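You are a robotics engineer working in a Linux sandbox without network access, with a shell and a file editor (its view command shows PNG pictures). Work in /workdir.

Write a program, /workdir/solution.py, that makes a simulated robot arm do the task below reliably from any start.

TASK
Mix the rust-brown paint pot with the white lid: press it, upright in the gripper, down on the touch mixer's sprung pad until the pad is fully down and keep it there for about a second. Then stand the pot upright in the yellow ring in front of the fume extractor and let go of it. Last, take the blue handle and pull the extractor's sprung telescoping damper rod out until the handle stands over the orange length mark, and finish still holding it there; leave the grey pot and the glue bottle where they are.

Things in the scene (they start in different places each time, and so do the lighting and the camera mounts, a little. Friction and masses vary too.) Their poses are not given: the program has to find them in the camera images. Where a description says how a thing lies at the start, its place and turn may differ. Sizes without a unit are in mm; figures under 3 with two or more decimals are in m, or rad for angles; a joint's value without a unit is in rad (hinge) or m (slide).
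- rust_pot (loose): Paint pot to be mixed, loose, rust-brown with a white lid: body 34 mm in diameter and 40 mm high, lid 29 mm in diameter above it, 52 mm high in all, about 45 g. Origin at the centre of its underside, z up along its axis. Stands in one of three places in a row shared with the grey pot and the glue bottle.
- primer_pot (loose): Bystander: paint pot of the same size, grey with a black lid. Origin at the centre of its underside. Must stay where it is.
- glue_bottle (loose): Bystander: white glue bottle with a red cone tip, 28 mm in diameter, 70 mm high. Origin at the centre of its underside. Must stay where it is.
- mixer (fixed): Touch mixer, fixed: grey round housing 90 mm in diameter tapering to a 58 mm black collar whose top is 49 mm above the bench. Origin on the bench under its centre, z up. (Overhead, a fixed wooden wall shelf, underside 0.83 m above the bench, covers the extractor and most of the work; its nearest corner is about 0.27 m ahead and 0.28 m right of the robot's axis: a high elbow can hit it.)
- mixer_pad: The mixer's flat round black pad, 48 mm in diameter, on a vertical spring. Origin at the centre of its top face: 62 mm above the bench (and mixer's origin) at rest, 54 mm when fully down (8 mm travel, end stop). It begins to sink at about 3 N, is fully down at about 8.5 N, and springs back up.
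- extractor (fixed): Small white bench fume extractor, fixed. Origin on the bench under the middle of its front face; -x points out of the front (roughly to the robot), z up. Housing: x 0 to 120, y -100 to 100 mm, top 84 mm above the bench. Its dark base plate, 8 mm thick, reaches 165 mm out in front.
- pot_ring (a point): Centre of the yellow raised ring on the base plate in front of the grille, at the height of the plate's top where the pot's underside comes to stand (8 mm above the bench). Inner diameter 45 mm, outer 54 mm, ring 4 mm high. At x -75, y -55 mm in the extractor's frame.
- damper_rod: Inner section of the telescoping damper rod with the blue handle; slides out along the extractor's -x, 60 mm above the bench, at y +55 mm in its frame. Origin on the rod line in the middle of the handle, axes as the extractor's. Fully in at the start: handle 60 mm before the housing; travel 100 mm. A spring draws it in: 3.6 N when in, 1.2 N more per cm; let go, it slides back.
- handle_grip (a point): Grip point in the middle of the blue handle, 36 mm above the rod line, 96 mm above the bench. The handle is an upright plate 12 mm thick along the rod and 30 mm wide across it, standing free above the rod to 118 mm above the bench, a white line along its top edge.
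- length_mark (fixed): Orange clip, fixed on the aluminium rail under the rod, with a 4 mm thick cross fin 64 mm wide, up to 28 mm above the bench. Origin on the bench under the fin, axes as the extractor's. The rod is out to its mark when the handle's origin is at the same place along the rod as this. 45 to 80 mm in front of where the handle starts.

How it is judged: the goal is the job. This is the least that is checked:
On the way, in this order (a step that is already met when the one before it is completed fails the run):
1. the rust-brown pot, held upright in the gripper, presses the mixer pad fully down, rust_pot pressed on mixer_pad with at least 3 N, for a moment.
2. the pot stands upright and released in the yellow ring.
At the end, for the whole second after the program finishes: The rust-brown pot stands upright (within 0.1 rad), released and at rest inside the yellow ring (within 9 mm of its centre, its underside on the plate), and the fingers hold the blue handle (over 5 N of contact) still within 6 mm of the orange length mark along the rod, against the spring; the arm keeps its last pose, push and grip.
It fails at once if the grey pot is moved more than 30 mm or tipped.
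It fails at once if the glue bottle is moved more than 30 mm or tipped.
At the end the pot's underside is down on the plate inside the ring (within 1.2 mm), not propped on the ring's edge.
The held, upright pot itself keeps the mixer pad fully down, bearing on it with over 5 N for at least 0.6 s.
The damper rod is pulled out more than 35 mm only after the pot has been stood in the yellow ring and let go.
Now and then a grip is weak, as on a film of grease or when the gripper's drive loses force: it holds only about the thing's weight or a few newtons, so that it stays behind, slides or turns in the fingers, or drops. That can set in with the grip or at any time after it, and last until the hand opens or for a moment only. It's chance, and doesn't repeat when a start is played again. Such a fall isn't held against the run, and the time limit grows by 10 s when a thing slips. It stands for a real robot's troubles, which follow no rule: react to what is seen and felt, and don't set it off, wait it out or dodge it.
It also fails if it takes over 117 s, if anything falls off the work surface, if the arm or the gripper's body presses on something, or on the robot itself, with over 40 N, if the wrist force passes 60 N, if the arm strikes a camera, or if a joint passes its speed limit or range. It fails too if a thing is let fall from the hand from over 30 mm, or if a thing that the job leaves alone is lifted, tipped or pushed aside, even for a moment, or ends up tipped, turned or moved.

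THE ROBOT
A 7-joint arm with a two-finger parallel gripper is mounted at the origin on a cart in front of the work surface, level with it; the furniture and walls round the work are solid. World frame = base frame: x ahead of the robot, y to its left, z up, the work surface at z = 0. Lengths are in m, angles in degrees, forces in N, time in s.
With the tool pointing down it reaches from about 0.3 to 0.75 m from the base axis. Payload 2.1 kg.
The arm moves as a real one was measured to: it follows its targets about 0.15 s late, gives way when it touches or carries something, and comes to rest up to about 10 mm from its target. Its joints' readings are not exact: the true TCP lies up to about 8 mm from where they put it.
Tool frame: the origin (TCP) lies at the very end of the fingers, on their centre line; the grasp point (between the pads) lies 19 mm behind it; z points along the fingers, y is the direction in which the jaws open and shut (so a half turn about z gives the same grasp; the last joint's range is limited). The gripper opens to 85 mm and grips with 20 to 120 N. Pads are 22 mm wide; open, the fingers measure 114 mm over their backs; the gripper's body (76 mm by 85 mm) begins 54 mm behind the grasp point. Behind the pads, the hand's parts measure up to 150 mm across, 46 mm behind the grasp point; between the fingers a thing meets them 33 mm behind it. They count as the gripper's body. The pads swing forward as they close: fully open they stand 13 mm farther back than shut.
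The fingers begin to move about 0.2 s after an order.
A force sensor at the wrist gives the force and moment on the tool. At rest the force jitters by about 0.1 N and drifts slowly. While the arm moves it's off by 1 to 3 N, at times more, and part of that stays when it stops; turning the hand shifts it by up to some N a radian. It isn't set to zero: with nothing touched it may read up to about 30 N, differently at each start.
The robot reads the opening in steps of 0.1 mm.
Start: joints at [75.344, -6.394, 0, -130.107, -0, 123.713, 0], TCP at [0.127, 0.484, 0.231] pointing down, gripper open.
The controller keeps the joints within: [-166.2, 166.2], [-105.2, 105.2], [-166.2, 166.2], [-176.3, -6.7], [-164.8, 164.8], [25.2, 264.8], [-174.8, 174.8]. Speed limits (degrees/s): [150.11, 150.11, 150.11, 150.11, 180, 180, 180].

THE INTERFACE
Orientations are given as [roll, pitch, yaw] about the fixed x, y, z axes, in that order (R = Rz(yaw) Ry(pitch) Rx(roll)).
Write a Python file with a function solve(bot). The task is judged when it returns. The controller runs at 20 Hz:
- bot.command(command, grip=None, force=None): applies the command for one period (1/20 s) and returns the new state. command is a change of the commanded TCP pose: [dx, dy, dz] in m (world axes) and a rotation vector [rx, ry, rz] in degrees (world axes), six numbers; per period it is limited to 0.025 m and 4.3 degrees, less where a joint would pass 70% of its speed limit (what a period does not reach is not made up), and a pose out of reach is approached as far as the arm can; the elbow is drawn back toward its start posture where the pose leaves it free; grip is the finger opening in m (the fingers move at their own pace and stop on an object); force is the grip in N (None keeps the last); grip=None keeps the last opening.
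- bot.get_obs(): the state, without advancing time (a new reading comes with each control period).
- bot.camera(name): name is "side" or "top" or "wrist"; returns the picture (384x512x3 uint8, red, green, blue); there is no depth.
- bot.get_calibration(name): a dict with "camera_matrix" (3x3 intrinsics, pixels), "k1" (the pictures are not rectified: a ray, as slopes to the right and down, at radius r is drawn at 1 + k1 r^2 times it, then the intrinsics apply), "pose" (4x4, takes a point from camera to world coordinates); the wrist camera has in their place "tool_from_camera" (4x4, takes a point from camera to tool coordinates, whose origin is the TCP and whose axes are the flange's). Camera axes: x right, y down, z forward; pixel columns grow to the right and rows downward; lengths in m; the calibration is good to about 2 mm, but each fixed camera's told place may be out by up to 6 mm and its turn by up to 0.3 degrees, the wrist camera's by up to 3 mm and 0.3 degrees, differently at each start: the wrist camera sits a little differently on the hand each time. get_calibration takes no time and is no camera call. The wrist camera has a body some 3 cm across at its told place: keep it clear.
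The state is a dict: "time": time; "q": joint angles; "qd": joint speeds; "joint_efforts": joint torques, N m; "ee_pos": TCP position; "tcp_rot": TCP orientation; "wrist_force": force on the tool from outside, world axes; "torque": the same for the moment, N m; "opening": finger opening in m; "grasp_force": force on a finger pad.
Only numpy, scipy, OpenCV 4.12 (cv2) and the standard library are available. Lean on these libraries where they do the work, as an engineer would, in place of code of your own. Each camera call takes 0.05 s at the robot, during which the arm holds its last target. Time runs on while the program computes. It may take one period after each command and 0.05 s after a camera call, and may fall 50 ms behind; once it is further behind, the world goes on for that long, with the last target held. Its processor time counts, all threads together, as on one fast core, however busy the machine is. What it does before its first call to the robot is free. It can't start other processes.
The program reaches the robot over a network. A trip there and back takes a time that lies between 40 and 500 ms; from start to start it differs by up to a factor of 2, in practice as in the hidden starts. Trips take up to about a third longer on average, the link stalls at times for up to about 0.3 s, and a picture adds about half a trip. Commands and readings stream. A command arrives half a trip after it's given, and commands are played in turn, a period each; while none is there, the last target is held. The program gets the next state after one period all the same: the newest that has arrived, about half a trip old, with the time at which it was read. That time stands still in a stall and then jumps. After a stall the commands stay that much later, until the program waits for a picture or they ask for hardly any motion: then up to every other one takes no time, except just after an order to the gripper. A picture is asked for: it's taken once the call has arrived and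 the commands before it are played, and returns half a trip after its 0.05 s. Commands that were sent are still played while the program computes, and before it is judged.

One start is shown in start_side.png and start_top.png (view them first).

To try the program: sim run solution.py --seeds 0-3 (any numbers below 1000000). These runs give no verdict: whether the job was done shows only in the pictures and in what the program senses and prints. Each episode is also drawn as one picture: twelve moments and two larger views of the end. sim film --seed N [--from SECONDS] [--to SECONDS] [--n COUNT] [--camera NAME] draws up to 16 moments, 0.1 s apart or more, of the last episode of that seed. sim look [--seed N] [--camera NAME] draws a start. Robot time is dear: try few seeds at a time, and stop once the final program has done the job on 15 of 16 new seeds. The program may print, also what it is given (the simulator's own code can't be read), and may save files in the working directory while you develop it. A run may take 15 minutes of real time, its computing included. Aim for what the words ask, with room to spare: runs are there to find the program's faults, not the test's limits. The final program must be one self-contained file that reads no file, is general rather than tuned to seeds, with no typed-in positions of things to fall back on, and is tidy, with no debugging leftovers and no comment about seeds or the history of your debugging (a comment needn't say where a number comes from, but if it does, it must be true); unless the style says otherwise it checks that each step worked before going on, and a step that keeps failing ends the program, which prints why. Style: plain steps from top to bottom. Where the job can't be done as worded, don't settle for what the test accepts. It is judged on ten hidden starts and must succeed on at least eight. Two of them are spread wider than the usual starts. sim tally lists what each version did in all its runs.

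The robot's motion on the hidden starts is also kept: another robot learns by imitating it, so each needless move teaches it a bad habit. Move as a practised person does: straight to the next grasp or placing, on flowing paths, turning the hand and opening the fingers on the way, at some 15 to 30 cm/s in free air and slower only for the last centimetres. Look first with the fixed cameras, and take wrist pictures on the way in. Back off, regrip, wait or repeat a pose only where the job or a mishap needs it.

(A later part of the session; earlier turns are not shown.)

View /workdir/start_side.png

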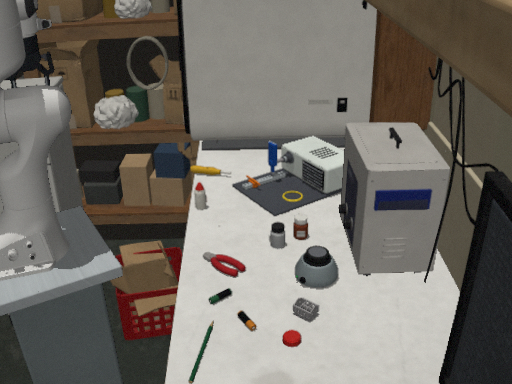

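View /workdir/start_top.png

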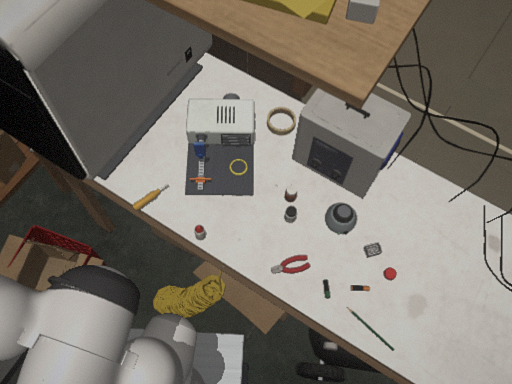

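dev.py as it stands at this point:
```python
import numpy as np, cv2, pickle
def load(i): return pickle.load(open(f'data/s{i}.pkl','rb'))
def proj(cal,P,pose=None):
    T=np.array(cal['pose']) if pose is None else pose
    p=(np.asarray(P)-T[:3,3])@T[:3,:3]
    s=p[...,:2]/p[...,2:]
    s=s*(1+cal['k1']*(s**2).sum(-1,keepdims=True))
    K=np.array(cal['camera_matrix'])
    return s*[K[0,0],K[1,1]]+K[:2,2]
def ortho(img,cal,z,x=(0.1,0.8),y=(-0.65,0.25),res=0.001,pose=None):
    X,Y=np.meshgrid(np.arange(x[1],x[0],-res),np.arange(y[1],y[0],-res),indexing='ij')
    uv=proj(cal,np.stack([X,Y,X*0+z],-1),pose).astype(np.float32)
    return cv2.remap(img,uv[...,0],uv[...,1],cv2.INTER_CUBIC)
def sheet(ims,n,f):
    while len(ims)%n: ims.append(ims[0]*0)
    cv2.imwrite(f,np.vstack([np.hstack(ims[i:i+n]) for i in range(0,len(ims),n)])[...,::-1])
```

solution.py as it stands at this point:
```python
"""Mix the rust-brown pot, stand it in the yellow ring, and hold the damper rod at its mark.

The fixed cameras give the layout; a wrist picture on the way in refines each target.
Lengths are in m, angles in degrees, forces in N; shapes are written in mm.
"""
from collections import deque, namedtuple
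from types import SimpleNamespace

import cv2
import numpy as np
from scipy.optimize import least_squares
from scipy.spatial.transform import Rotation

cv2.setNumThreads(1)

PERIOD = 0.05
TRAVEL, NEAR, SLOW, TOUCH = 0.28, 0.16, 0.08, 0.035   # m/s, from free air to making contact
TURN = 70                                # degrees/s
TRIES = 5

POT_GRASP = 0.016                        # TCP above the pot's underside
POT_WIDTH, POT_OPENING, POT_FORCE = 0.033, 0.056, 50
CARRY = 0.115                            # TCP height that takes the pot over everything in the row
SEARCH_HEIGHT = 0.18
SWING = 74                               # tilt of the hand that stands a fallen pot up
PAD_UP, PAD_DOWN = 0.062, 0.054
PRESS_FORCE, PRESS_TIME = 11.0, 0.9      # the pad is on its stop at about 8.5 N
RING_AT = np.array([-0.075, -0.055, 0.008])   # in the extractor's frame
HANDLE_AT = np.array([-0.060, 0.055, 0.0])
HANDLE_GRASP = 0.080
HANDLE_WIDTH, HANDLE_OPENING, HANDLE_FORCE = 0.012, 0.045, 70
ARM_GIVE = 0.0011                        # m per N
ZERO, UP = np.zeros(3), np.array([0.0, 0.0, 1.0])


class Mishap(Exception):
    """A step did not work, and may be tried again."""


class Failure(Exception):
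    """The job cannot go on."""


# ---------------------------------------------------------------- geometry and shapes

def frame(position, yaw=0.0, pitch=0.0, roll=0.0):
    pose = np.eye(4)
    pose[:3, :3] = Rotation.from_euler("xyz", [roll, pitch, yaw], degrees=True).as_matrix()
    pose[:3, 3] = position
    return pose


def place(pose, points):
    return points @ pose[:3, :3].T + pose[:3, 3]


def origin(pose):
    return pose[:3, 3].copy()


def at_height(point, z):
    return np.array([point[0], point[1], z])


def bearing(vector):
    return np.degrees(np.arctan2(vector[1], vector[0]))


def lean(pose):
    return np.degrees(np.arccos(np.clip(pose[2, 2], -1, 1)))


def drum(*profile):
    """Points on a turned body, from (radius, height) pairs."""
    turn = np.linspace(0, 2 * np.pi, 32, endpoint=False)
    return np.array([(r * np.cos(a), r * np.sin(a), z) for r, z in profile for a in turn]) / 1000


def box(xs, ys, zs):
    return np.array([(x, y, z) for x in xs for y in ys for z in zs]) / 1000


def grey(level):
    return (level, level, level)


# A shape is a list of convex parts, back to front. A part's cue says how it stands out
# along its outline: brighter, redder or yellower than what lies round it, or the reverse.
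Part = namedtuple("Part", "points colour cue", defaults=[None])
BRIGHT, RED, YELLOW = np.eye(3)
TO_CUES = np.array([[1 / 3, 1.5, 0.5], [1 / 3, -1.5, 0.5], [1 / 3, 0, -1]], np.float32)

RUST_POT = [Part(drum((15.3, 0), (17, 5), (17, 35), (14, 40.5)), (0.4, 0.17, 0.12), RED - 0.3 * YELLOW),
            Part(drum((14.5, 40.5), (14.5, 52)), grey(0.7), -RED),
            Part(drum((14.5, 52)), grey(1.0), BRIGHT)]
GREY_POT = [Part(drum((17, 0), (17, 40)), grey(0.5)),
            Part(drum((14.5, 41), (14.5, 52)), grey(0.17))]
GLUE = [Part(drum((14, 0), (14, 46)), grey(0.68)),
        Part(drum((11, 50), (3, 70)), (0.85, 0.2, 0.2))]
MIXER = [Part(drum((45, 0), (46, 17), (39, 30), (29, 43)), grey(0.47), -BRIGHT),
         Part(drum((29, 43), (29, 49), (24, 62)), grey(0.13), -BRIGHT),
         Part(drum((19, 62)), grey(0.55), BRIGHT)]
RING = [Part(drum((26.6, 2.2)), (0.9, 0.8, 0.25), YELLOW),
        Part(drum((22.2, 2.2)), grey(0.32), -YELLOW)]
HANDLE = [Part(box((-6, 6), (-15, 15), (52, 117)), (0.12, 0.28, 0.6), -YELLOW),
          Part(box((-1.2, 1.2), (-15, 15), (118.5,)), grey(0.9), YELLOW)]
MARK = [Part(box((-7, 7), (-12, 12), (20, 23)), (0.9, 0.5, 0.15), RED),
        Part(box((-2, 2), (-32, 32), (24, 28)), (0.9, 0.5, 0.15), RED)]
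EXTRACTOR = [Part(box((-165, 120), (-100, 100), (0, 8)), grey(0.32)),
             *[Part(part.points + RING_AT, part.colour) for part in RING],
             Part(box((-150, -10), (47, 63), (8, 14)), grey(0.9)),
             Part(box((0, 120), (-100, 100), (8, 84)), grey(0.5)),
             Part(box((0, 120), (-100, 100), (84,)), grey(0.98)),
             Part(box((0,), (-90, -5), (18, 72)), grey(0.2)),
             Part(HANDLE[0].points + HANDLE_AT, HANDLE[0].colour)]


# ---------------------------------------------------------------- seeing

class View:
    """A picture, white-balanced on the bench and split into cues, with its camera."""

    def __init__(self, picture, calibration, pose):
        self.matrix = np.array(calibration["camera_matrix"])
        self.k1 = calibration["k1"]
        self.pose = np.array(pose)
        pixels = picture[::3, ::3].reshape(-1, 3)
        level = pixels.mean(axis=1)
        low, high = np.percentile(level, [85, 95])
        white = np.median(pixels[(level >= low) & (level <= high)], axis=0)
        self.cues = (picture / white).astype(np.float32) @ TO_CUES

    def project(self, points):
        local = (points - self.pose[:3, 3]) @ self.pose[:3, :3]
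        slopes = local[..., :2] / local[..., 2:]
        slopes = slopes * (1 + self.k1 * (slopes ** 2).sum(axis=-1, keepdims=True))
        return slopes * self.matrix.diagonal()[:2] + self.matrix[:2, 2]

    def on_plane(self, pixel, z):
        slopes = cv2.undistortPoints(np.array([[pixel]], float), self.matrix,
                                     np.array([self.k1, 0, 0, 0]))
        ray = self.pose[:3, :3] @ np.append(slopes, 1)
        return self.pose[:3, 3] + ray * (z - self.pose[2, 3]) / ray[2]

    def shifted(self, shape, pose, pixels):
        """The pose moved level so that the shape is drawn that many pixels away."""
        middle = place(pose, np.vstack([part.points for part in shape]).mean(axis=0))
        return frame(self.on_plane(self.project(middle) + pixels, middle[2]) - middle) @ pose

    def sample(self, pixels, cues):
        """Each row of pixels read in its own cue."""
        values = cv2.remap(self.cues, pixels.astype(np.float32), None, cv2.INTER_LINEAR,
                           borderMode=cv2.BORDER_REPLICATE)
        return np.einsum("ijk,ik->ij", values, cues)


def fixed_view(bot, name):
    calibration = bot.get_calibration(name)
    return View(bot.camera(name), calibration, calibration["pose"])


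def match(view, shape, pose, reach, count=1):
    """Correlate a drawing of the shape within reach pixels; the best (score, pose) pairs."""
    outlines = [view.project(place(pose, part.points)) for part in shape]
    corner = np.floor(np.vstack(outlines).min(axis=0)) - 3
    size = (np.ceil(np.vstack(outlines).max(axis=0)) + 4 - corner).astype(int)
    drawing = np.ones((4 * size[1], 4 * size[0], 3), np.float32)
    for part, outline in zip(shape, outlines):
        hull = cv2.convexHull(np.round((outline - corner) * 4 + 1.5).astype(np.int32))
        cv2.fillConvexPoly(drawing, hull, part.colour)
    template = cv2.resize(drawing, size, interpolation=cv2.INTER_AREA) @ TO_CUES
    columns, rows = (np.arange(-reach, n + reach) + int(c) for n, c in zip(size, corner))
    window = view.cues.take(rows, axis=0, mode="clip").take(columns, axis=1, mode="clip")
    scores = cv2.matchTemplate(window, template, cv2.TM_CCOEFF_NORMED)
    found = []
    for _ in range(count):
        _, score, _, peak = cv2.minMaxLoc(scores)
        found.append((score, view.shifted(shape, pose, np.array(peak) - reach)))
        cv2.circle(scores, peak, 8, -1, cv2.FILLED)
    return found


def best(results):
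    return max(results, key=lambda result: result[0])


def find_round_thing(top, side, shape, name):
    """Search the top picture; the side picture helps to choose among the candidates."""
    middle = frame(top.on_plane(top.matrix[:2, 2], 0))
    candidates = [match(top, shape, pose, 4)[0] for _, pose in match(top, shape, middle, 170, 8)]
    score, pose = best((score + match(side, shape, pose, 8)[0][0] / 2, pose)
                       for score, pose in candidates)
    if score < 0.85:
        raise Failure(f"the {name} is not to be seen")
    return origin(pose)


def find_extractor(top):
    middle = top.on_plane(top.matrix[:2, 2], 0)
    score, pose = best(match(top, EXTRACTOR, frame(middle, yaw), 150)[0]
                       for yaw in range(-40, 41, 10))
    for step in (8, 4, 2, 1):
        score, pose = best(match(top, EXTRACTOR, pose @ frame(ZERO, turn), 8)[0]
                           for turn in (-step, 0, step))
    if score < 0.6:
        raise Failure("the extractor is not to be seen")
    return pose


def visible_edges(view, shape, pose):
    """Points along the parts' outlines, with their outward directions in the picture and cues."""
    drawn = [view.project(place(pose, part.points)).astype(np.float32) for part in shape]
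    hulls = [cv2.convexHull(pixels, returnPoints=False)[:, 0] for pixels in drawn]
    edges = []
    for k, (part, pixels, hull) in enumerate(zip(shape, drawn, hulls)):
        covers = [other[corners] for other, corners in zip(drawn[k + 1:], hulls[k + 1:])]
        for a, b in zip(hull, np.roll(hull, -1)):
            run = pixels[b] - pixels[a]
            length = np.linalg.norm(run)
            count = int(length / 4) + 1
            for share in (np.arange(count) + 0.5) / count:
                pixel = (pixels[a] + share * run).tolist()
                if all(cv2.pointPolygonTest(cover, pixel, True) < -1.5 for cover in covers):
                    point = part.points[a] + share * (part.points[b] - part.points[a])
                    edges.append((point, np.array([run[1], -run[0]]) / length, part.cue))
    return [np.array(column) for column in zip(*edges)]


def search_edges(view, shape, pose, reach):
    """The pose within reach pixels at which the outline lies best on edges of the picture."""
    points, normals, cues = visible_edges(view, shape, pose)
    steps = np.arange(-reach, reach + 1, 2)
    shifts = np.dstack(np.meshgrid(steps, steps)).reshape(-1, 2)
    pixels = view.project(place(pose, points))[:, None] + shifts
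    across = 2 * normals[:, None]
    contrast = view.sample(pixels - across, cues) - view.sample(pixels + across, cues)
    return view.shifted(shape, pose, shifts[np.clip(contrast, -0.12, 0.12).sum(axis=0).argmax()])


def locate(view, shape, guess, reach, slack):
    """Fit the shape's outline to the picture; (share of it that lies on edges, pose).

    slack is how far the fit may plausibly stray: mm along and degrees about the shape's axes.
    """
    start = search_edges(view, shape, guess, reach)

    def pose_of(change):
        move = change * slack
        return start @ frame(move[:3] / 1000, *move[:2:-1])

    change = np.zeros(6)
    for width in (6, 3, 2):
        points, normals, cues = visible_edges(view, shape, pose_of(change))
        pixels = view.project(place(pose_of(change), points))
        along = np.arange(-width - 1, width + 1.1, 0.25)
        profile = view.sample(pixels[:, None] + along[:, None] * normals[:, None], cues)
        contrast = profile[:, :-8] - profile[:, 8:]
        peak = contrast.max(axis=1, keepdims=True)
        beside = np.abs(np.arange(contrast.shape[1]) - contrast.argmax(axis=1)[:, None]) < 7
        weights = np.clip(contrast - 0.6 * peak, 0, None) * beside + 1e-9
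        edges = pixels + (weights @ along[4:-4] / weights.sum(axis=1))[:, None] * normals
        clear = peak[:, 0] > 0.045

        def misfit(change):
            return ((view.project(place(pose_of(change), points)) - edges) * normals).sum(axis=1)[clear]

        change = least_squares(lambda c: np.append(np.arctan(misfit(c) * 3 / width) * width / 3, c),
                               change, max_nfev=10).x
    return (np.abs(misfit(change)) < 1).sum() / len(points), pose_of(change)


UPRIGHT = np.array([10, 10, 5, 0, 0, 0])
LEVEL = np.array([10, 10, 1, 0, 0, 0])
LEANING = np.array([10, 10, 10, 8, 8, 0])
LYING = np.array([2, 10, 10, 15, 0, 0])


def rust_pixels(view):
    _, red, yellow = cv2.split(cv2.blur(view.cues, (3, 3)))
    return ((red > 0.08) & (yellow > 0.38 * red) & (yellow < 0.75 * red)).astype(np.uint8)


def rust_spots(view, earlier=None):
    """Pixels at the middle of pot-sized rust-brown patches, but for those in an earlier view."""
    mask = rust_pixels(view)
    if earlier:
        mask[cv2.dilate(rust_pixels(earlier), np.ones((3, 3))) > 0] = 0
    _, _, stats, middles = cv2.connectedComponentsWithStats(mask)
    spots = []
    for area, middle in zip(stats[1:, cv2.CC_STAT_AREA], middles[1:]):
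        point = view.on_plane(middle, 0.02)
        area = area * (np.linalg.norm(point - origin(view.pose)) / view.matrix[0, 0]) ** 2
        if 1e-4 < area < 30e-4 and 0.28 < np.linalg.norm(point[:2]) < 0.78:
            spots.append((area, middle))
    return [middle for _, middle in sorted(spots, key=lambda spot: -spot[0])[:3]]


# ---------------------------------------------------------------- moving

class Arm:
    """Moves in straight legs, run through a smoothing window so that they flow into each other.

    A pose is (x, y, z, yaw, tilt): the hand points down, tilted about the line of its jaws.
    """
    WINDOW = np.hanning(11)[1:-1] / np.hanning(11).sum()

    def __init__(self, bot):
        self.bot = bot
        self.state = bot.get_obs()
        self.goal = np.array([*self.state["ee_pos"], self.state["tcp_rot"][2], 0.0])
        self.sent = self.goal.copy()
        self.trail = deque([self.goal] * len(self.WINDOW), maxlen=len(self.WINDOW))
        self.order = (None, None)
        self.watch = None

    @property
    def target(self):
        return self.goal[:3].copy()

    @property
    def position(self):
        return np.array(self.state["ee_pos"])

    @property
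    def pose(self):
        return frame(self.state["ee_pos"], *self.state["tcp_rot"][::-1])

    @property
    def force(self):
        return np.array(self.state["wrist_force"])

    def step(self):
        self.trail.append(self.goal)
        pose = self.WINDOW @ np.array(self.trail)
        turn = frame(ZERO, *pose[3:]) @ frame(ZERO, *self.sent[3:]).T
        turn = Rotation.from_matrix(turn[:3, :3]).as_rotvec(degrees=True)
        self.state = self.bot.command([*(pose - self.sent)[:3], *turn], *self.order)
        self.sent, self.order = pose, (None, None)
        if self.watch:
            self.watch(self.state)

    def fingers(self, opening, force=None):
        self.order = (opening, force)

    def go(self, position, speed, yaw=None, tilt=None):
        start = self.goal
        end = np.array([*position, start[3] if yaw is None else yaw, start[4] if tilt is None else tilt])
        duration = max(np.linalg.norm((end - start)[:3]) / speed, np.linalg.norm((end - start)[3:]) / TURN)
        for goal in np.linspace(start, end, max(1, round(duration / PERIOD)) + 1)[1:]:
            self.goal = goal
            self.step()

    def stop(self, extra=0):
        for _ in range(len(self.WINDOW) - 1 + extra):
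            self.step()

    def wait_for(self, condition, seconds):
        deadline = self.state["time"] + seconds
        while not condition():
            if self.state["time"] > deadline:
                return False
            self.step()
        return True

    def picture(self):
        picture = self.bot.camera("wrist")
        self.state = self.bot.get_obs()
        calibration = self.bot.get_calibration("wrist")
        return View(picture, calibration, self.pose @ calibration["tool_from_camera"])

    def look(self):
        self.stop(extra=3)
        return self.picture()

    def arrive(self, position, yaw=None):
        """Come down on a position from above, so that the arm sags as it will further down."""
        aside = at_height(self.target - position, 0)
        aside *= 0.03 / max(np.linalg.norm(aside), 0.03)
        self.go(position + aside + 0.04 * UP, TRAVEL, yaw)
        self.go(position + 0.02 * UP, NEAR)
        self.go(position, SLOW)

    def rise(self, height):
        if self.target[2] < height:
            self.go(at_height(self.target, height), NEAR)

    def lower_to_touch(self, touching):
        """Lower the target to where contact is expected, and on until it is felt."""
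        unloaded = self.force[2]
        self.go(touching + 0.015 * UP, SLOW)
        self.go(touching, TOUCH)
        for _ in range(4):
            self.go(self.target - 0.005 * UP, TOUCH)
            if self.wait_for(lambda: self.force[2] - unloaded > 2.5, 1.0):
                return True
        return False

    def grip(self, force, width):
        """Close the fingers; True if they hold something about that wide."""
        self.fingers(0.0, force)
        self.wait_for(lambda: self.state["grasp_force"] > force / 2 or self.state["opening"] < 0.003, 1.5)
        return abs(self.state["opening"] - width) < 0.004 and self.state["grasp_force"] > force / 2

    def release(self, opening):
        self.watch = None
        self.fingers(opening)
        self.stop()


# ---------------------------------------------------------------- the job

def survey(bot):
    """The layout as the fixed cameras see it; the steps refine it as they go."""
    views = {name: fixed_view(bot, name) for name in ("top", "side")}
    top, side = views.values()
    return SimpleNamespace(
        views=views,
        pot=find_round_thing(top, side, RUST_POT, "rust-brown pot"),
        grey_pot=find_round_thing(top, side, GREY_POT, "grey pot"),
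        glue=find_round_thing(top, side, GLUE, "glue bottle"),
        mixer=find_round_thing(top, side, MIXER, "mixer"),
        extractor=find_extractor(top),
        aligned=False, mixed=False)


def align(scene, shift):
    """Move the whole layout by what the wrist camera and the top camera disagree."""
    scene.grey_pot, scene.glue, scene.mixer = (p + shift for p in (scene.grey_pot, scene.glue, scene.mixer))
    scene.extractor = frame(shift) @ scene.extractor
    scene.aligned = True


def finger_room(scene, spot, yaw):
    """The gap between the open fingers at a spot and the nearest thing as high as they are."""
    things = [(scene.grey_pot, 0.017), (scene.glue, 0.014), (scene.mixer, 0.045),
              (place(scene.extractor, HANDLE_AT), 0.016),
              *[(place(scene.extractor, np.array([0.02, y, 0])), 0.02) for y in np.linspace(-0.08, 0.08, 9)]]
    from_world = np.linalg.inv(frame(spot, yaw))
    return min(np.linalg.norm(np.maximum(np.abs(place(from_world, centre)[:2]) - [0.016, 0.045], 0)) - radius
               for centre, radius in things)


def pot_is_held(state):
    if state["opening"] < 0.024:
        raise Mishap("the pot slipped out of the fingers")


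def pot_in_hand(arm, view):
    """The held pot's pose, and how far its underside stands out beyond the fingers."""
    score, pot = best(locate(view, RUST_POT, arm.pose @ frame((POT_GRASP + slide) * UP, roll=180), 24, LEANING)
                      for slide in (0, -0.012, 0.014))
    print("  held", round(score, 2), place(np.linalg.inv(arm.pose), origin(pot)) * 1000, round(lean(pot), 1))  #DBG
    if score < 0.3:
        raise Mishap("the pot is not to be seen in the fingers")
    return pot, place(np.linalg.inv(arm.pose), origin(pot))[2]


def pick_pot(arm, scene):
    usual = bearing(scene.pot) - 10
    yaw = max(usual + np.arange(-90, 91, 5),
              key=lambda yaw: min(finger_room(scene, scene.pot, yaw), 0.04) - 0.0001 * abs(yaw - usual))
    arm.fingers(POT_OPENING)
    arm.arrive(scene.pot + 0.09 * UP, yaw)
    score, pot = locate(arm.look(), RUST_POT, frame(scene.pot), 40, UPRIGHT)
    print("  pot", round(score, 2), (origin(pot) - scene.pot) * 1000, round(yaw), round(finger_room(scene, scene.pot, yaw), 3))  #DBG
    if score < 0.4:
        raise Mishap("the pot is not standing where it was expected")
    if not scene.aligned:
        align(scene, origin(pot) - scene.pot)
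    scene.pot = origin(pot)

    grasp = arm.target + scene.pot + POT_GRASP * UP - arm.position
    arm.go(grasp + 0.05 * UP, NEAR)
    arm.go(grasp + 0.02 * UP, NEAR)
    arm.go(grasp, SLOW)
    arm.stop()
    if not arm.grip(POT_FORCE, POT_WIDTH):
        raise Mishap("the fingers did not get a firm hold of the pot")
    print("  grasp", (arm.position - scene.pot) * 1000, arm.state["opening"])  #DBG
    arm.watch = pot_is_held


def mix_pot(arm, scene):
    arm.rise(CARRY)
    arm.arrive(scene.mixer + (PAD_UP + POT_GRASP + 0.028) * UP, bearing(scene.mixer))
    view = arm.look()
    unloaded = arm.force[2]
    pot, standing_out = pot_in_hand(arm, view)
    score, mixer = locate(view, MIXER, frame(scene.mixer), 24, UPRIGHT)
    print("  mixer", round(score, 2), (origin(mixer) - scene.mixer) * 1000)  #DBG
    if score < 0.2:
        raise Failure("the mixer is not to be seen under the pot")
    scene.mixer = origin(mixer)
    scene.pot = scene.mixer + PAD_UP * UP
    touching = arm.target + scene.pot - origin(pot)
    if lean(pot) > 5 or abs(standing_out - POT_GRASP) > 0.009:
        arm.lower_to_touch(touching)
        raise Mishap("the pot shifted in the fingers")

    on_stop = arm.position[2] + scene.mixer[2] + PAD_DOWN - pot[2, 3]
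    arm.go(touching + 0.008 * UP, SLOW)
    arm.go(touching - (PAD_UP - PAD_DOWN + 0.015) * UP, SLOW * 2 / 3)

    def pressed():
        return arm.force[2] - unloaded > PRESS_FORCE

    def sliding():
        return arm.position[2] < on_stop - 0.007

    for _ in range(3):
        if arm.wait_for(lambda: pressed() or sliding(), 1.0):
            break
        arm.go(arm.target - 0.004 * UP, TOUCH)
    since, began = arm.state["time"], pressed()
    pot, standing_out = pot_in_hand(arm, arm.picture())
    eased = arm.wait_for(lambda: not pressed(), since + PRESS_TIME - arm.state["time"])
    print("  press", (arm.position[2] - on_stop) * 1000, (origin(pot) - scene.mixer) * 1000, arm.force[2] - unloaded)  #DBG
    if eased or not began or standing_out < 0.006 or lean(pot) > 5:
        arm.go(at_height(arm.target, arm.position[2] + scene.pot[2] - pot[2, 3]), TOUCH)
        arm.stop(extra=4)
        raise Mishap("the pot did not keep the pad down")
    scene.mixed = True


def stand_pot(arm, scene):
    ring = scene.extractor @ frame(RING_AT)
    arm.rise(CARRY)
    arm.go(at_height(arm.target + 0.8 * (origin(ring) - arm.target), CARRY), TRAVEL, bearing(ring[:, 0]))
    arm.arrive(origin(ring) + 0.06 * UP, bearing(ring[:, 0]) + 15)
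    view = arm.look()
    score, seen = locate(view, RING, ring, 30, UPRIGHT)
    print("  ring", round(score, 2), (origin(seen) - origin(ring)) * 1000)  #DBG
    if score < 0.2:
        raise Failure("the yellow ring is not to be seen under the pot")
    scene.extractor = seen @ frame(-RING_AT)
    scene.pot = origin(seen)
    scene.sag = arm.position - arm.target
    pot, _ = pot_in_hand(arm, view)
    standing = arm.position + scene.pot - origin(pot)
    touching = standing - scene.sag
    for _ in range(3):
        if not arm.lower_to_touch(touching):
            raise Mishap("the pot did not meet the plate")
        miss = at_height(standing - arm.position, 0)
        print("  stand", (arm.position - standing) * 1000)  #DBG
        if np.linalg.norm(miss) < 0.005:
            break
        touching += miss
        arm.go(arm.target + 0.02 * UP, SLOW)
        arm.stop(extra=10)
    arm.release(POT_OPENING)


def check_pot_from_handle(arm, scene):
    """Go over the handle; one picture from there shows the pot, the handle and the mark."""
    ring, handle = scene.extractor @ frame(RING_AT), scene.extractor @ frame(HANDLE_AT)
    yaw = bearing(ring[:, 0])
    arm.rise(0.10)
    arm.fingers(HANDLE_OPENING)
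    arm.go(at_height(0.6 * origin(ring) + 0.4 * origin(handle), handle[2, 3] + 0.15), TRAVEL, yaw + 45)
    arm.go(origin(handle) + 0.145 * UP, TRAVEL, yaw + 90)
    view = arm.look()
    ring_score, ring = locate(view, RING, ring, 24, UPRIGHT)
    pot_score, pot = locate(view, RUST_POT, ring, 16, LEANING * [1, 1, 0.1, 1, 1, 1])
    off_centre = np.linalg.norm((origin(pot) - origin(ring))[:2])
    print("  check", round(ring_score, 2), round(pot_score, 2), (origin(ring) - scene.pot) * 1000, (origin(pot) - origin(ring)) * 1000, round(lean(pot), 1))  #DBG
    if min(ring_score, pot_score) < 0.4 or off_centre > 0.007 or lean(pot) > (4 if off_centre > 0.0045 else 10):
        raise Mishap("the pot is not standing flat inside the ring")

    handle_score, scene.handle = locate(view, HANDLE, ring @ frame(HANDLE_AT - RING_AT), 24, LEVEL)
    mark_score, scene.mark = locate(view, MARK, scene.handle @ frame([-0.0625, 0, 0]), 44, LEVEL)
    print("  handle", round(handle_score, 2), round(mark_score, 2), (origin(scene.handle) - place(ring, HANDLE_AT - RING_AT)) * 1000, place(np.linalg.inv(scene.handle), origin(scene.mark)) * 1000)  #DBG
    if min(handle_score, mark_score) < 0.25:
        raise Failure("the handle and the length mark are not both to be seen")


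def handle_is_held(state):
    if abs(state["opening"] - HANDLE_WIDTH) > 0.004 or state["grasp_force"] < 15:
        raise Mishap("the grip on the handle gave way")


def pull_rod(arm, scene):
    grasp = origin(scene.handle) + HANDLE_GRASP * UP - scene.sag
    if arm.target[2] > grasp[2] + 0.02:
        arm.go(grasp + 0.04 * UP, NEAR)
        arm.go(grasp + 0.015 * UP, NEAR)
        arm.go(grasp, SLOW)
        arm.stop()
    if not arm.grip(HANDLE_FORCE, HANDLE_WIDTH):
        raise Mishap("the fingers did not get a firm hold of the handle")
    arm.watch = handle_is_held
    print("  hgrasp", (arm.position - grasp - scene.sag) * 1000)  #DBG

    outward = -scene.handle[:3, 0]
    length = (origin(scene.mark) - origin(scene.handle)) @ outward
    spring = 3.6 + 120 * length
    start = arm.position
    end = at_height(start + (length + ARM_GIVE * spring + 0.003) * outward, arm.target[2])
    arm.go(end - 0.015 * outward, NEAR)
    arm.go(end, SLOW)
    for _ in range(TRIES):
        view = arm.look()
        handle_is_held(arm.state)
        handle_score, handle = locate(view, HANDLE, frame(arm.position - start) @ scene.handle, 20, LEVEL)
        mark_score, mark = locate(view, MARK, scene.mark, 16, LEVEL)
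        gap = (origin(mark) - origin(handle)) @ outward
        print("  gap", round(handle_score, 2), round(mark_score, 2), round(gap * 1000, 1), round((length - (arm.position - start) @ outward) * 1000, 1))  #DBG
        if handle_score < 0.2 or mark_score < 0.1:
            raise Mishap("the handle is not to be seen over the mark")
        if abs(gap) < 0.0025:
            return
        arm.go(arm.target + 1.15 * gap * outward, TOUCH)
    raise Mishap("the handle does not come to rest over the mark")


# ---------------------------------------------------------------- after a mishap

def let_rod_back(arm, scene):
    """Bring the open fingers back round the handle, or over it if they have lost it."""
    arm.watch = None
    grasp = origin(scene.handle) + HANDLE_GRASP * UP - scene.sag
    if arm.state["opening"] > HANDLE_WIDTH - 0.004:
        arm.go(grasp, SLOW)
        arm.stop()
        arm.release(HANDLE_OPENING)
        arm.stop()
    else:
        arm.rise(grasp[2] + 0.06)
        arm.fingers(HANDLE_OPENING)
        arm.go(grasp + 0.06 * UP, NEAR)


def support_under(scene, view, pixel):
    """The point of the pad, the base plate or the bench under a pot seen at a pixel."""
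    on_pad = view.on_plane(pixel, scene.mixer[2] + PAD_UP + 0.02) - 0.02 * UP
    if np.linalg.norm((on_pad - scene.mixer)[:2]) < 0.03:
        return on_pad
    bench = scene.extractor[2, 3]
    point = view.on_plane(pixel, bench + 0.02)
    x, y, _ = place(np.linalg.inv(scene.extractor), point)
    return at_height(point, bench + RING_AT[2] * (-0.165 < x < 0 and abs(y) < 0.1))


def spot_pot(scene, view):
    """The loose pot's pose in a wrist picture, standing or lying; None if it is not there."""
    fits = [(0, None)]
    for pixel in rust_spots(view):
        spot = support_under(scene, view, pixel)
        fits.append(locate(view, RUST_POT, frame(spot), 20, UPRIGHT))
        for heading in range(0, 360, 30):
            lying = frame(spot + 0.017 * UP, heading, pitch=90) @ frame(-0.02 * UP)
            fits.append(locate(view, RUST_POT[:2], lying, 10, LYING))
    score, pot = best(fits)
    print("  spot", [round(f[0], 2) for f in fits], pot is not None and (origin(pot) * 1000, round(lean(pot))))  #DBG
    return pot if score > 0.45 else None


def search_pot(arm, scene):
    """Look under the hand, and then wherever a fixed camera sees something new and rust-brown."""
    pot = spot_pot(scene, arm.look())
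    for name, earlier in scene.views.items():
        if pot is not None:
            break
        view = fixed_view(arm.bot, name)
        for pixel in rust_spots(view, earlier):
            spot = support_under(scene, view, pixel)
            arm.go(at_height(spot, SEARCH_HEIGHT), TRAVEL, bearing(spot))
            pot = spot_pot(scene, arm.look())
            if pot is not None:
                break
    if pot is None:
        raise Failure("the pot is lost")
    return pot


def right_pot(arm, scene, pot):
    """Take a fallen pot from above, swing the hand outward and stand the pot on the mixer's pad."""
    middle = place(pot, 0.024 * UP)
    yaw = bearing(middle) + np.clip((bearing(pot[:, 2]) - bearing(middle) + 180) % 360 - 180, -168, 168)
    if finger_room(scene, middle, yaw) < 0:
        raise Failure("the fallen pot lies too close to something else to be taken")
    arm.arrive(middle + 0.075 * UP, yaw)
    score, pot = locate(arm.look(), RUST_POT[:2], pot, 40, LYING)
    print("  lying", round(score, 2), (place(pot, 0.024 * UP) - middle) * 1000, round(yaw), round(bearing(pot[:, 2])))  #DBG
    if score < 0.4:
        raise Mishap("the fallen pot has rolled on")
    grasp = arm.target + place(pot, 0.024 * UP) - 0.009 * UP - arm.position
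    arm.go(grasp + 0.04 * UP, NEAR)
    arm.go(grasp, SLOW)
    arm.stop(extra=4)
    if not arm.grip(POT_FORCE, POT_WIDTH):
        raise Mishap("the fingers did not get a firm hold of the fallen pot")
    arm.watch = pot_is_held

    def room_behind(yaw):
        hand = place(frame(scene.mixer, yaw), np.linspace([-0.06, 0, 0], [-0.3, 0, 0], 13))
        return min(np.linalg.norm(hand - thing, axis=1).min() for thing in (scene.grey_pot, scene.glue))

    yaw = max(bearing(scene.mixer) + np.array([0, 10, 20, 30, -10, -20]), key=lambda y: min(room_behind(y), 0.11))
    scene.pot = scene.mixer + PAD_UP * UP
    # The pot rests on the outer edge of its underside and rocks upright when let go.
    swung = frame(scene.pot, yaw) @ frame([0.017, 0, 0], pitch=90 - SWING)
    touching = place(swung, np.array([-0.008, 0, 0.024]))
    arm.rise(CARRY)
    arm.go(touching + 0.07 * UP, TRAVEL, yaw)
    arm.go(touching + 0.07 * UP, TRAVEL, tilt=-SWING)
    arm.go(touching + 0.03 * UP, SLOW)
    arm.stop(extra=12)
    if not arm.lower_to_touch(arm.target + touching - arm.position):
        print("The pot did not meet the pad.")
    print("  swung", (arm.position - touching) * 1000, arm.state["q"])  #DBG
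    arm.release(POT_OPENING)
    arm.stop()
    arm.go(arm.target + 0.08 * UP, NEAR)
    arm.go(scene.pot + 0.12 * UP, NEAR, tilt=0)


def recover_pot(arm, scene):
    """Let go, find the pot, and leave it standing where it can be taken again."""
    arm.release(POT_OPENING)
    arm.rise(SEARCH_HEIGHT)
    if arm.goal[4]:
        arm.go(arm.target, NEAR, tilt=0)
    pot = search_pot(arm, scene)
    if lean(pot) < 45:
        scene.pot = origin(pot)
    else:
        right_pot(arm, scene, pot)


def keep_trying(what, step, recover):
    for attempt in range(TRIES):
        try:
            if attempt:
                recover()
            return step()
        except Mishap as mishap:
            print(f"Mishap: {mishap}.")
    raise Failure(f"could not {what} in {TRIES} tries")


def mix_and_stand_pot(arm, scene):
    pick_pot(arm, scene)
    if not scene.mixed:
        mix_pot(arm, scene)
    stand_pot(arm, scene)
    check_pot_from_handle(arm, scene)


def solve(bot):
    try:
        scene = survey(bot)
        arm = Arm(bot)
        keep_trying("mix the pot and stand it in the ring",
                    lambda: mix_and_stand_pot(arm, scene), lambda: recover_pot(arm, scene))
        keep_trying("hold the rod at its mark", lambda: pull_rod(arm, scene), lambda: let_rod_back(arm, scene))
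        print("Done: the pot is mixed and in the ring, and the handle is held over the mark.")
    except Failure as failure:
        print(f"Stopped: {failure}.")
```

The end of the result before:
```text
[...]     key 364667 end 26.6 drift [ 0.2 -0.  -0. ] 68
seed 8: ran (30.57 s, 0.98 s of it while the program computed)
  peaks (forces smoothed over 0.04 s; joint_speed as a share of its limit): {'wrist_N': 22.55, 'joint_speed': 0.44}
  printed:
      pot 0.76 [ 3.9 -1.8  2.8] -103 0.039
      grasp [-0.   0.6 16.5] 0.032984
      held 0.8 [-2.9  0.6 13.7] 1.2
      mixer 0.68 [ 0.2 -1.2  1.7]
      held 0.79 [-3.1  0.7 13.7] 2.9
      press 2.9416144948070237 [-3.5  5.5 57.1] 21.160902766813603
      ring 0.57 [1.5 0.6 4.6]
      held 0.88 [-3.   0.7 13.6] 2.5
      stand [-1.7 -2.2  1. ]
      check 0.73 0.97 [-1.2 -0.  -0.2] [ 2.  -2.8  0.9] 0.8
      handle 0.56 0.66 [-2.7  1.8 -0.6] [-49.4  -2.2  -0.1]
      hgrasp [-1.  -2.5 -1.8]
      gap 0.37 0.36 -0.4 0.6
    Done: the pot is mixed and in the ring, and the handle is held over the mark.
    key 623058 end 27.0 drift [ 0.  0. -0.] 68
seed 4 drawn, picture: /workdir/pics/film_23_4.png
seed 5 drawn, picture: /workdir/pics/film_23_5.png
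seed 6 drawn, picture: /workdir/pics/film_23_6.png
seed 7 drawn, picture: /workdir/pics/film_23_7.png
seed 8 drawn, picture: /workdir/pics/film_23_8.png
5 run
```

```bash
cd /workdir; cat > t9.py <<'E'
from dev import *
from work import *
np.set_printoptions(precision=1,suppress=True,linewidth=200)
ims=[]
def ov(v,im,shape,T,c=None,k=6):
    P,n,_=visible_edges(v,shape,T); uv=v.project(place(T,P)); c=uv.mean(0).astype(int)
    b=cv2.resize((255*(im/255.)**.7).astype(np.uint8),None,fx=k,fy=k,interpolation=cv2.INTER_CUBIC)
    for p in uv: cv2.circle(b,tuple((p*k+(k-1)/2).round().astype(int)),2,(0,255,0),-1)
    b=cv2.copyMakeBorder(b,*[250]*4,0); return b[c[1]*k:c[1]*k+500,c[0]*k:c[0]*k+500]
def view(d,i):
    n,im,o,_=d['pics'][i]; wc=d['cal']['wrist']; H=frame(o['ee_pos'],*o['tcp_rot'][::-1]); return View(im,wc,H@wc['tool_from_camera']),im,H
if __name__=='__main__':
  for f in('355966','611775','533974','364667','623058','377867','375629','515148','362645'):
    d=pickle.load(open(f'data/r_{f}.pkl','rb'))
    c=d['log'][0][2]['ee_pos']+np.cumsum([u[:3] for u,_,_ in d['log']],0)
    def rt(i,o):
        e=(o['ee_pos']-c[i])*1000; return place(frame(ZERO,-bearing(c[i])),e)
    G=[i for i,(u,g,o) in enumerate(d['log']) if g is not None]
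    p=d['pics']
    print(f,'pot',rt(p[2][3]-1,p[2][2]),rt(G[1]+8,d['log'][G[1]+8][2]),'mix',rt(p[3][3]-1,p[3][2]),rt(p[4][3]-1,p[4][2]),'ring',rt(p[5][3]-1,p[5][2]),rt(G[2]+3,d['log'][G[2]+3][2]))
    v,im,H=view(d,6); r=at_height(d['log'][G[2]][2]['ee_pos'],.012)
    s,ring=locate(v,RING,frame(r),24,UPRIGHT)
    for sl in (LEANING*[1,1,.1,1,1,1],LEVEL):
        s,T=locate(v,RUST_POT,ring,16,sl); print('    ',round(s,2),(origin(T)-origin(ring))*1000,T[:2,2]*57)
        if f in('355966','611775','377867','533974'): ims.append(ov(v,im,RUST_POT,T))
  sheet(ims,4,'a.png')
E
python3 t9.py
```

View /workdir/a.png

```text
355966 pot [-5.4  0.3  0.4] [-9.   0.7  8.2] mix [-5.9 -1.1 -0.5] [-9.1 -1.2 16.6] ring [-6.4  2.1  0.7] [-7.2  0.2  7.4]
     0.92 [-1.4 -5.5  0.3] [3.2 3.9]
     0.94 [ 1.7 -1.9  0.9] [0. 0.]
611775 pot [-5.5 -0.  -0.7] [-6.8  0.4  1.2] mix [-3.5  0.3 -0.8] [-9.4  1.4 16.4] ring [-6.6  1.6  0.7] [-7.4 -1.1  7.6]
     0.85 [ 2.1 -2.6  0.9] [-0.9  0.8]
     0.81 [ 1.4 -1.9  1. ] [0. 0.]
533974 pot [-3.9  0.4 -0.8] [-8.3  1.3  1. ] mix [-5.1  2.1 -0.6] [-8.3  2.  16.6] ring [-6.4  2.   0.7] [-7.4 -0.2  6.1]
     0.98 [ 1.3 -2.3  1.2] [-0.9  0.6]
     0.94 [ 0.6 -1.9  1.1] [0. 0.]
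364667 pot [-5.6 -0.5  0.8] [-7.6 -0.1  6.5] mix [-4.5 -0.6 -0.5] [-9.4  0.6 16.7] ring [-6.6  2.   0.6] [-7.6 -0.7  6.1]
     0.97 [ 1.7 -2.4  1. ] [-1.   0.2]
     0.97 [ 0.9 -2.2  1.1] [0. 0.]
623058 pot [-6.4 -1.2  0.4] [-8.2 -1.2  1. ] mix [-4.4 -0.9 -0.2] [-10.2   0.6  17.9] ring [-6.5  1.4  0.7] [-7.6 -1.1  6.7]
     0.95 [ 2.1 -2.8  1.1] [-0.7  0.4]
     0.95 [ 1.5 -2.5  1. ] [0. 0.]
377867 pot [-5.2 -0.6 -0.3] [-7.4 -0.5  1.5] mix [-2.6 -1.1 -1.4] [-7.2 -0.6 16.3] ring [-4.8  2.3 -0.5] [-7.2  0.5  9.5]
     0.98 [ 3.9 -1.4  1. ] [-0.9  0.1]
     0.97 [ 3.2 -1.3  1. ] [0. 0.]
375629 pot [-4.7 -0.   0. ] [-7.3 -0.1  1.7] mix [-1.5 -1.1 -2. ] [-9.3  2.  16.1] ring [-4.7  2.7 -0.6] [-7.8  1.   7.9]
     0.8 [ 3.3 -1.9  0.5] [-1.1  0.7]
     0.79 [ 2.6 -1.4  0.8] [0. 0.]
515148 pot [-4.9 -0.9 -0.2] [-6.9 -0.8  0.7] mix [-3.  -0.8 -1.6] [-9.1  0.1 16.9] ring [-4.5  2.6 -0.7] [-7.5  1.1  8.6]
     1.0 [ 3.1 -1.8  0.7] [-0.8  0.4]
     0.99 [ 2.6 -1.5  0.9] [0. 0.]
362645 pot [-5.   0.3 -0.7] [-9.6 -1.  10.8] mix [-5.6 -1.1 -0.2] [-9.7  0.  17.9] ring [-5.1  2.4 -0.2] [-7.6  0.4  8.2]
     0.88 [ 3.5 -1.4  1. ] [-1.2  0.5]
     0.9 [ 2.4 -1.1  0.9] [0. 0.]
```

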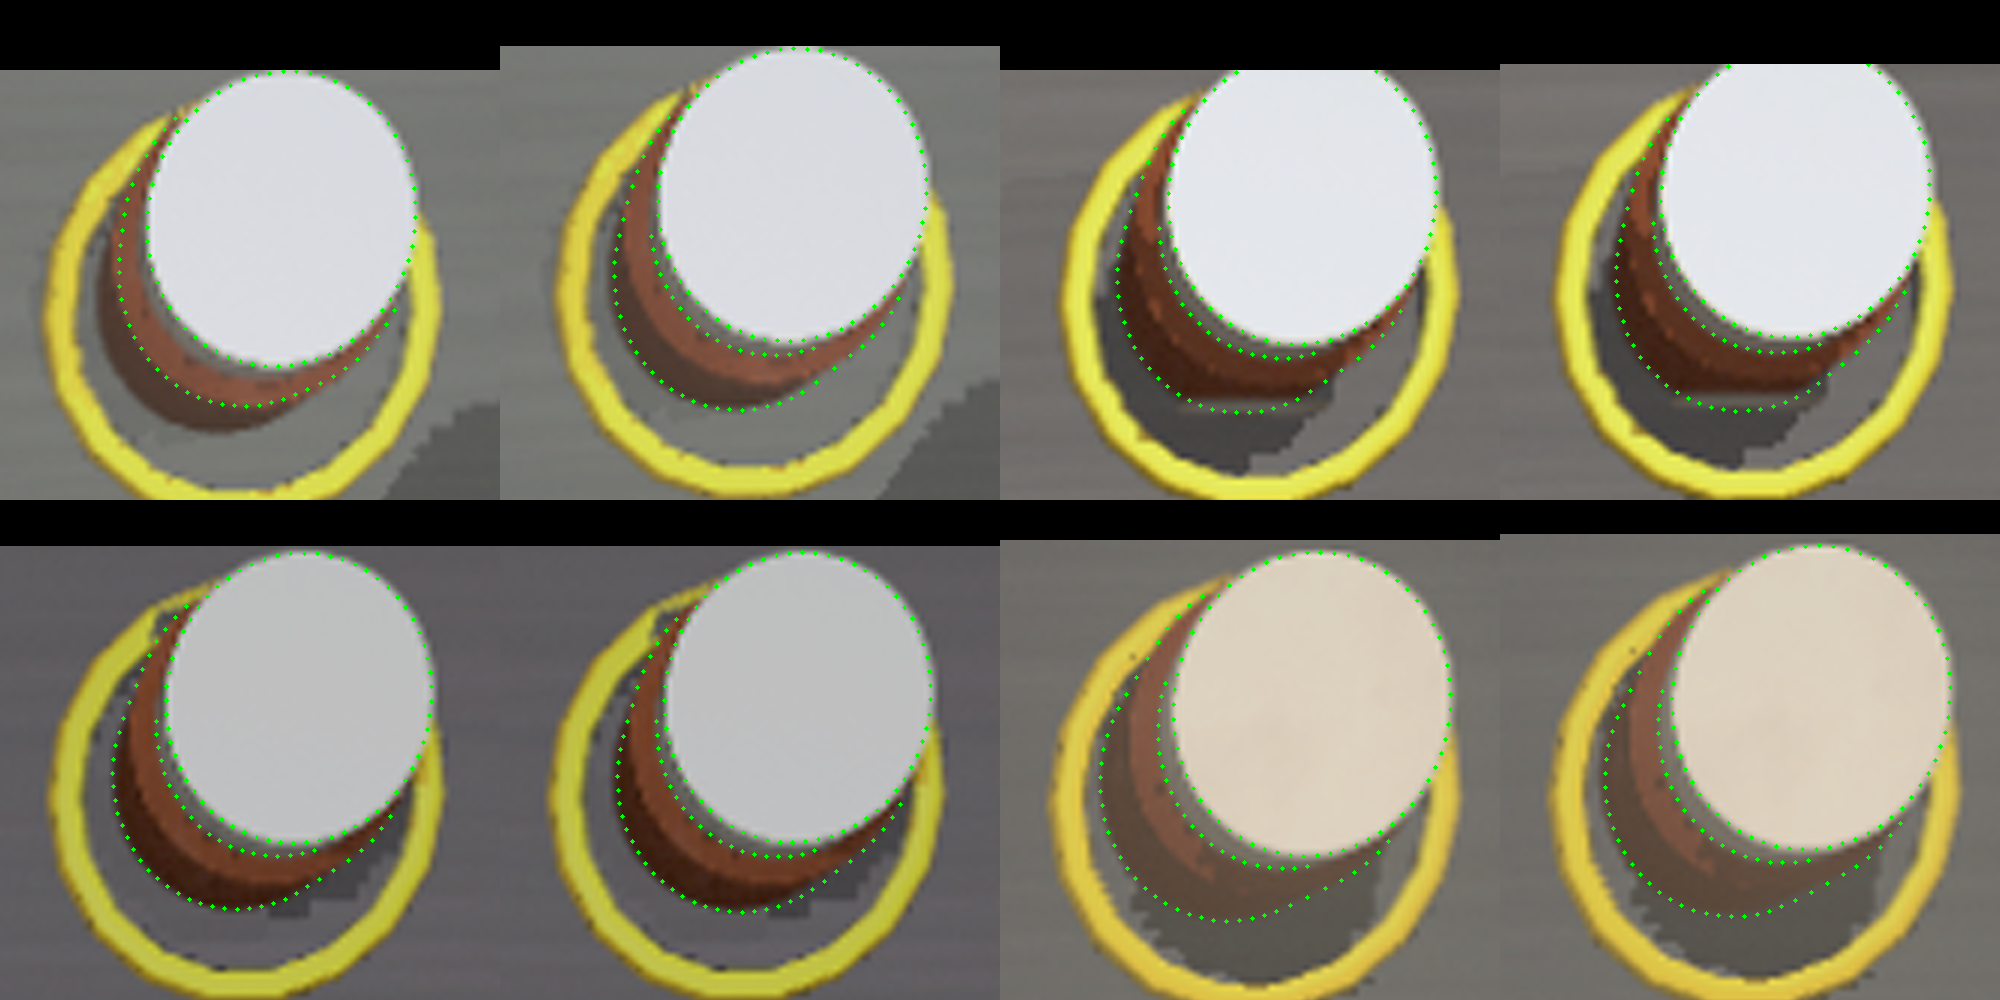

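```bash
cd /workdir; cat > edit.py <<'E'
s=open('work.py').read()
def rep(a,b):
    global s
    assert s.count(a)==1,a
    s=s.replace(a,b)
rep('''    def step(self):''','''    @property
    def sag(self):
        """How far the arm stays from its target after coming down; the sideways part does not last."""
        error = self.position - self.target
        outward = frame(ZERO, bearing(self.target))[:3, 0]
        return (error @ outward) * outward + error[2] * UP

    def step(self):''')
rep("grasp = arm.target + scene.pot + POT_GRASP * UP - arm.position","grasp = scene.pot + POT_GRASP * UP - arm.sag")
rep("    touching = arm.target + scene.pot - origin(pot)\n","    touching = arm.position + scene.pot - origin(pot) - arm.sag\n")
rep("    on_stop = arm.position[2]","    touching += place(frame(ZERO, bearing(touching)), np.array([0.003, 0, 0]))   # the load pushes the arm inward\n    on_stop = arm.position[2]")
rep("scene.sag = arm.position - arm.target","scene.sag = arm.sag")
rep("grasp = arm.target + place(pot, 0.024 * UP) - 0.009 * UP - arm.position","grasp = place(pot, 0.024 * UP) - 0.009 * UP - arm.sag")
rep("arm.lower_to_touch(arm.target + touching - arm.position)","arm.lower_to_touch(touching - arm.sag)")
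rep("ARM_GIVE * spring + 0.003","ARM_GIVE * spring + 0.004")
a=s.index("    pot_score, pot = locate(view, RUST_POT, ring, 16"); b=s.index('        raise Mishap("the pot is not standing flat')
s=s[:a]+'''    print("  check", round(ring_score, 2), (origin(ring) - scene.pot) * 1000)  #DBG
    if ring_score < 0.3 or not stands_in_ring(view, ring):
'''+s[b:]
rep("def check_pot_from_handle(",'''def stands_in_ring(view, ring):
    """True if an upright pot fits well, or a pot left free to lean turns out upright."""
    for slack, needed in ((LEVEL, 0.72), (LEANING * [1, 1, 0.1, 1, 1, 1], 0.45)):
        score, pot = locate(view, RUST_POT, ring, 16, slack)
        print("  inring", round(score, 2), (origin(pot) - origin(ring)) * 1000, round(lean(pot), 1))  #DBG
        if score > needed and lean(pot) < 3.5 and np.linalg.norm((origin(pot) - origin(ring))[:2]) < 0.007:
            return True
    return False


def check_pot_from_handle(''')
rep('''        for heading in range(0, 360, 30):''','''        if best(fits)[0] > 0.7:
            break
        for heading in range(0, 360, 30):''')
rep("[round(f[0], 2) for f in fits]","np.array([f[0] * 100 for f in fits]).astype(int)")
open('work.py','w').write(s)
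w=open('wrap.txt').read()
w=w.replace("        o=s.b.command(c,grip,force);","        grip=s.fault(grip)\n        o=s.b.command(c,grip,force);")
w=w.replace("    def get_obs(s)",'''    fired=None; done=False
    def fault(s,grip):
        kind=FAULTS.get(s.key)
        if not kind or s.done or not s.log: return grip
        o=s.log[-1][2]; n=len(s.pics); k=len(s.log)-s.pics[-1][3]
        if s.fired is None:
            name,delay,width,dur=kind
            if name=='lift': go=o['grasp_force']>20
            elif name=='carry1': go=n==3 and o['grasp_force']>20 and o['ee_pos'][2]>.1
            elif name=='press': go=n==4 and k>delay
            elif name=='carry2': go=n==5 and o['ee_pos'][2]>.1
            elif name=='ring': go=n==6
            elif name=='pull': go=n==7 and o['grasp_force']>20
            if go: s.fired=len(s.log)+(0 if name=='press' else delay)
        if s.fired is not None:
            if len(s.log)==s.fired: print('  FAULT',kind,o['time']); return kind[2]
            if len(s.log)>s.fired and grip is not None: s.done=True
            elif len(s.log)==s.fired+kind[3]: s.done=True; return 0.0
        return grip
    def get_obs(s)''')
w=w.replace("    try:\n        _solve","    r.key=key\n    try:\n        _solve")
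open('wrap.txt','w').write(w)
E
python3 edit.py; cat > mk.sh <<'E'
#!/bin/bash
(cat work.py wrap.txt; echo "FAULTS=${1:-dict()}") > devrun.py
grep -v '#DBG' work.py > solution.py
E
chmod +x mk.sh; ./mk.sh "{355966:('carry2',2,.045,8),635761:('carry1',4,.045,8),485657:('press',12,.036,8),602595:('lift',0,.04,14)}"; sim run devrun.py --seeds 4; sim run devrun.py --seeds 9-11
```

```text
seed 4: stopped at 54.59 s: the arm or the gripper's body pressed on something with over 40 N (gripper body on sonic_bath_c6) (54.59 s, 3.12 s of it while the program computed)
  peaks (forces smoothed over 0.04 s; joint_speed as a share of its limit): {'wrist_N': 40.09, 'joint_speed': 0.7}
  printed:
      pot 0.6 [ 9.8 -4.7  1.3] -34 0.022
      grasp [ 1.   1.2 17. ] 0.032452
      held 0.74 [-2.6  0.6 21.5] 1.7
      mixer 0.49 [ 3.2 -0.9 -0.5]
      held 0.74 [-2.6  0.6 21.5] 1.6
      press 1.789540924015662 [-0.4 -1.2 55.8] 22.35658581367913
      FAULT ('carry2', 2, 0.045, 8) 14.6
    Mishap: the pot slipped out of the fingers.
      spot [ 0 30 39 52 51 35 26 22 22 48 40 17 29 25] (array([ 614.8, -216.1,   16.2]), 90)
      lying 0.35 [2.2 7.2 0.8] 54 53
    Mishap: the fallen pot has rolled on.
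      spot [ 0  8 15 29 46 15 26 27 15 56 57 16 21 28 15 14 24 17 16 15 15 16 14 30
     35 18 27 27 26 25 17 17 28 22 15 29 28 28 17 35] (array([ 637.2, -180.7,   16.7]), 90)
      lying 0.47 [ 0.6  1.  -0. ] -127 -127
      swung [ 3.2  1.  -1.5] [ -36.7   10.4   -2.4 -140.8  130.5  156.  -147.9]
      pot 0.52 [-13.9   5.    1. ] -47 -0.045
    Mishap: the fingers did not get a firm hold of the pot.
      spot [ 0 18 21 28 16 21 30 38 52 52 17 28 28 21 22 22 25 18 18 18 20 15 12 26
     29 20 15 13 26 32 24 25 38 33 27 25 26 29 35 32] (array([ 602.5, -365.6,   17.4]), 90)
      lying 0.39 [-2.7  0.9  1.2] -165 -166
    Mishap: the fallen pot has rolled on.
      spot [ 0 19 46 46 16 22 23 15 37 40 22 25 20 18 27 27 28 29 21 29 32 21 29 33
     16 20 34] (array([ 563.9, -375.9,   16.9]), 90)
seed 4 drawn, picture: /workdir/pics/film_24_4.png
1 run
seed 9: stopped at 15.59 s: the arm or the gripper's body pressed on something with over 40 N (gripper body/arm wrist3 on sonic_bath_c17) (15.59 s, 0.62 s of it while the program computed)
  peaks (forces smoothed over 0.04 s; joint_speed as a share of its limit): {'wrist_N': 41.27, 'joint_speed': 0.38}
  printed:
      pot 0.71 [-0.4 -1.5  2.6] -13 0.107
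      grasp [ 0.7 -0.  17.1] 0.032452
      FAULT ('carry1', 4, 0.045, 8) 8.1333
    Mishap: the pot slipped out of the fingers.
      spot [ 0 18 15 21 35 19 50 51 22 22 20 18 23 24] (array([ 643.3, -320.7,   19.6]), 90)
seed 10: ran (40.82 s, 1.09 s of it while the program computed)
  peaks (forces smoothed over 0.04 s; joint_speed as a share of its limit): {'wrist_N': 15.26, 'joint_speed': 0.32}
  printed:
      pot 0.71 [ 6.2 -7.9  0.6] -21 0.054
      grasp [ 0.7  0.3 16.5] 0.032585
      held 0.82 [-1.6  2.3 13.6] 1.1
      mixer 0.62 [-0.5 -1.8  1.5]
      FAULT ('press', 12, 0.036, 8) 11.7
      held 0.77 [-3.1  2.6  0.3] 0.5
      press -8.841081095401403 [-0.6  2.5 58.5] 6.658639755295595
    Mishap: the pot did not keep the pad down.
      spot [ 0 76] (array([ 490.1, -404.2,   66.1]), 0)
      pot 0.7 [ 0.1 -0.4 -0.1] -50 -0.045
      grasp [ 1.5  1.3 16.7] 0.032452
      held 0.8 [-0.8  2.7 15.5] 0.6
      mixer 0.57 [-0.8 -1.1  0.2]
      held 0.73 [-0.8  2.7 15.8] 0.7
      press 2.7309356619917846 [ 0.1  2.4 56.5] 14.88641928104307
      ring 0.58 [1.8 1.8 4.5]
      held 0.9 [-0.9  2.8 15.5] 0.7
      stand [-1.4 -0.9  0.4]
      check 0.76 [0.2 1.4 0.2]
      inring 0.95 [ 0.8 -0.8  0.8] 0.0
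      handle 0.59 0.56 [-1.3  1.7 -0.4] [-60.4  -1.   -0.1]
      hgrasp [-3.1 -1.5 -0.1]
      gap 0.38 0.33 1.0 0.2
    Done: the pot is mixed and in the ring, and the handle is held over the mark.
    key 485657 end 37.3 drift [0. 0. 0.] 68
seed 11: ran (37.03 s, 1.08 s of it while the program computed)
  peaks (forces smoothed over 0.04 s; joint_speed as a share of its limit): {'wrist_N': 22.31, 'joint_speed': 0.45}
  printed:
      pot 0.85 [16.2 -5.   1.7] -87 0.04
      grasp [ 0.7  1.2 17.6] 0.032585
      FAULT ('lift', 0, 0.04, 14) 8.2167
    Mishap: the pot slipped out of the fingers.
      spot [ 0 85] (array([ 546.8, -274.8,    2.2]), 0)
      pot 0.87 [ 0.5 -1.9 -2. ] -87 0.04
      grasp [-1.5  2.4 18.6] 0.032585
      held 0.73 [-0.1 -1.  13.6] 1.3
      mixer 0.68 [1.  1.4 0.5]
      held 0.78 [ 0.5 -0.4 20.4] 0.4
      press 9.231879109410881 [-1.   2.3 56.3] 21.363712059582788
      ring 0.55 [2.6 4.8 2.2]
      held 0.92 [ 0.8 -0.4 19.8] 1.1
      stand [-1.2 -1.1  2.2]
      check 0.76 [-3.3 -0.3  2.4]
      inring 0.87 [ 1.9 -1.   0.7] 0.0
      handle 0.58 0.7 [-1.7  1.5 -0.6] [-74.1  -1.   -0.1]
      hgrasp [-0.2 -1.7 -1.6]
      gap 0.37 0.39 -0.0 0.2
    Done: the pot is mixed and in the ring, and the handle is held over the mark.
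    key 602595 end 33.5 drift [ 0.1 -0.   0. ] 69
seed 9 drawn, picture: /workdir/pics/film_27_9.png
seed 10 drawn, picture: /workdir/pics/film_27_10.png
seed 11 drawn, picture: /workdir/pics/film_27_11.png
3 run
```

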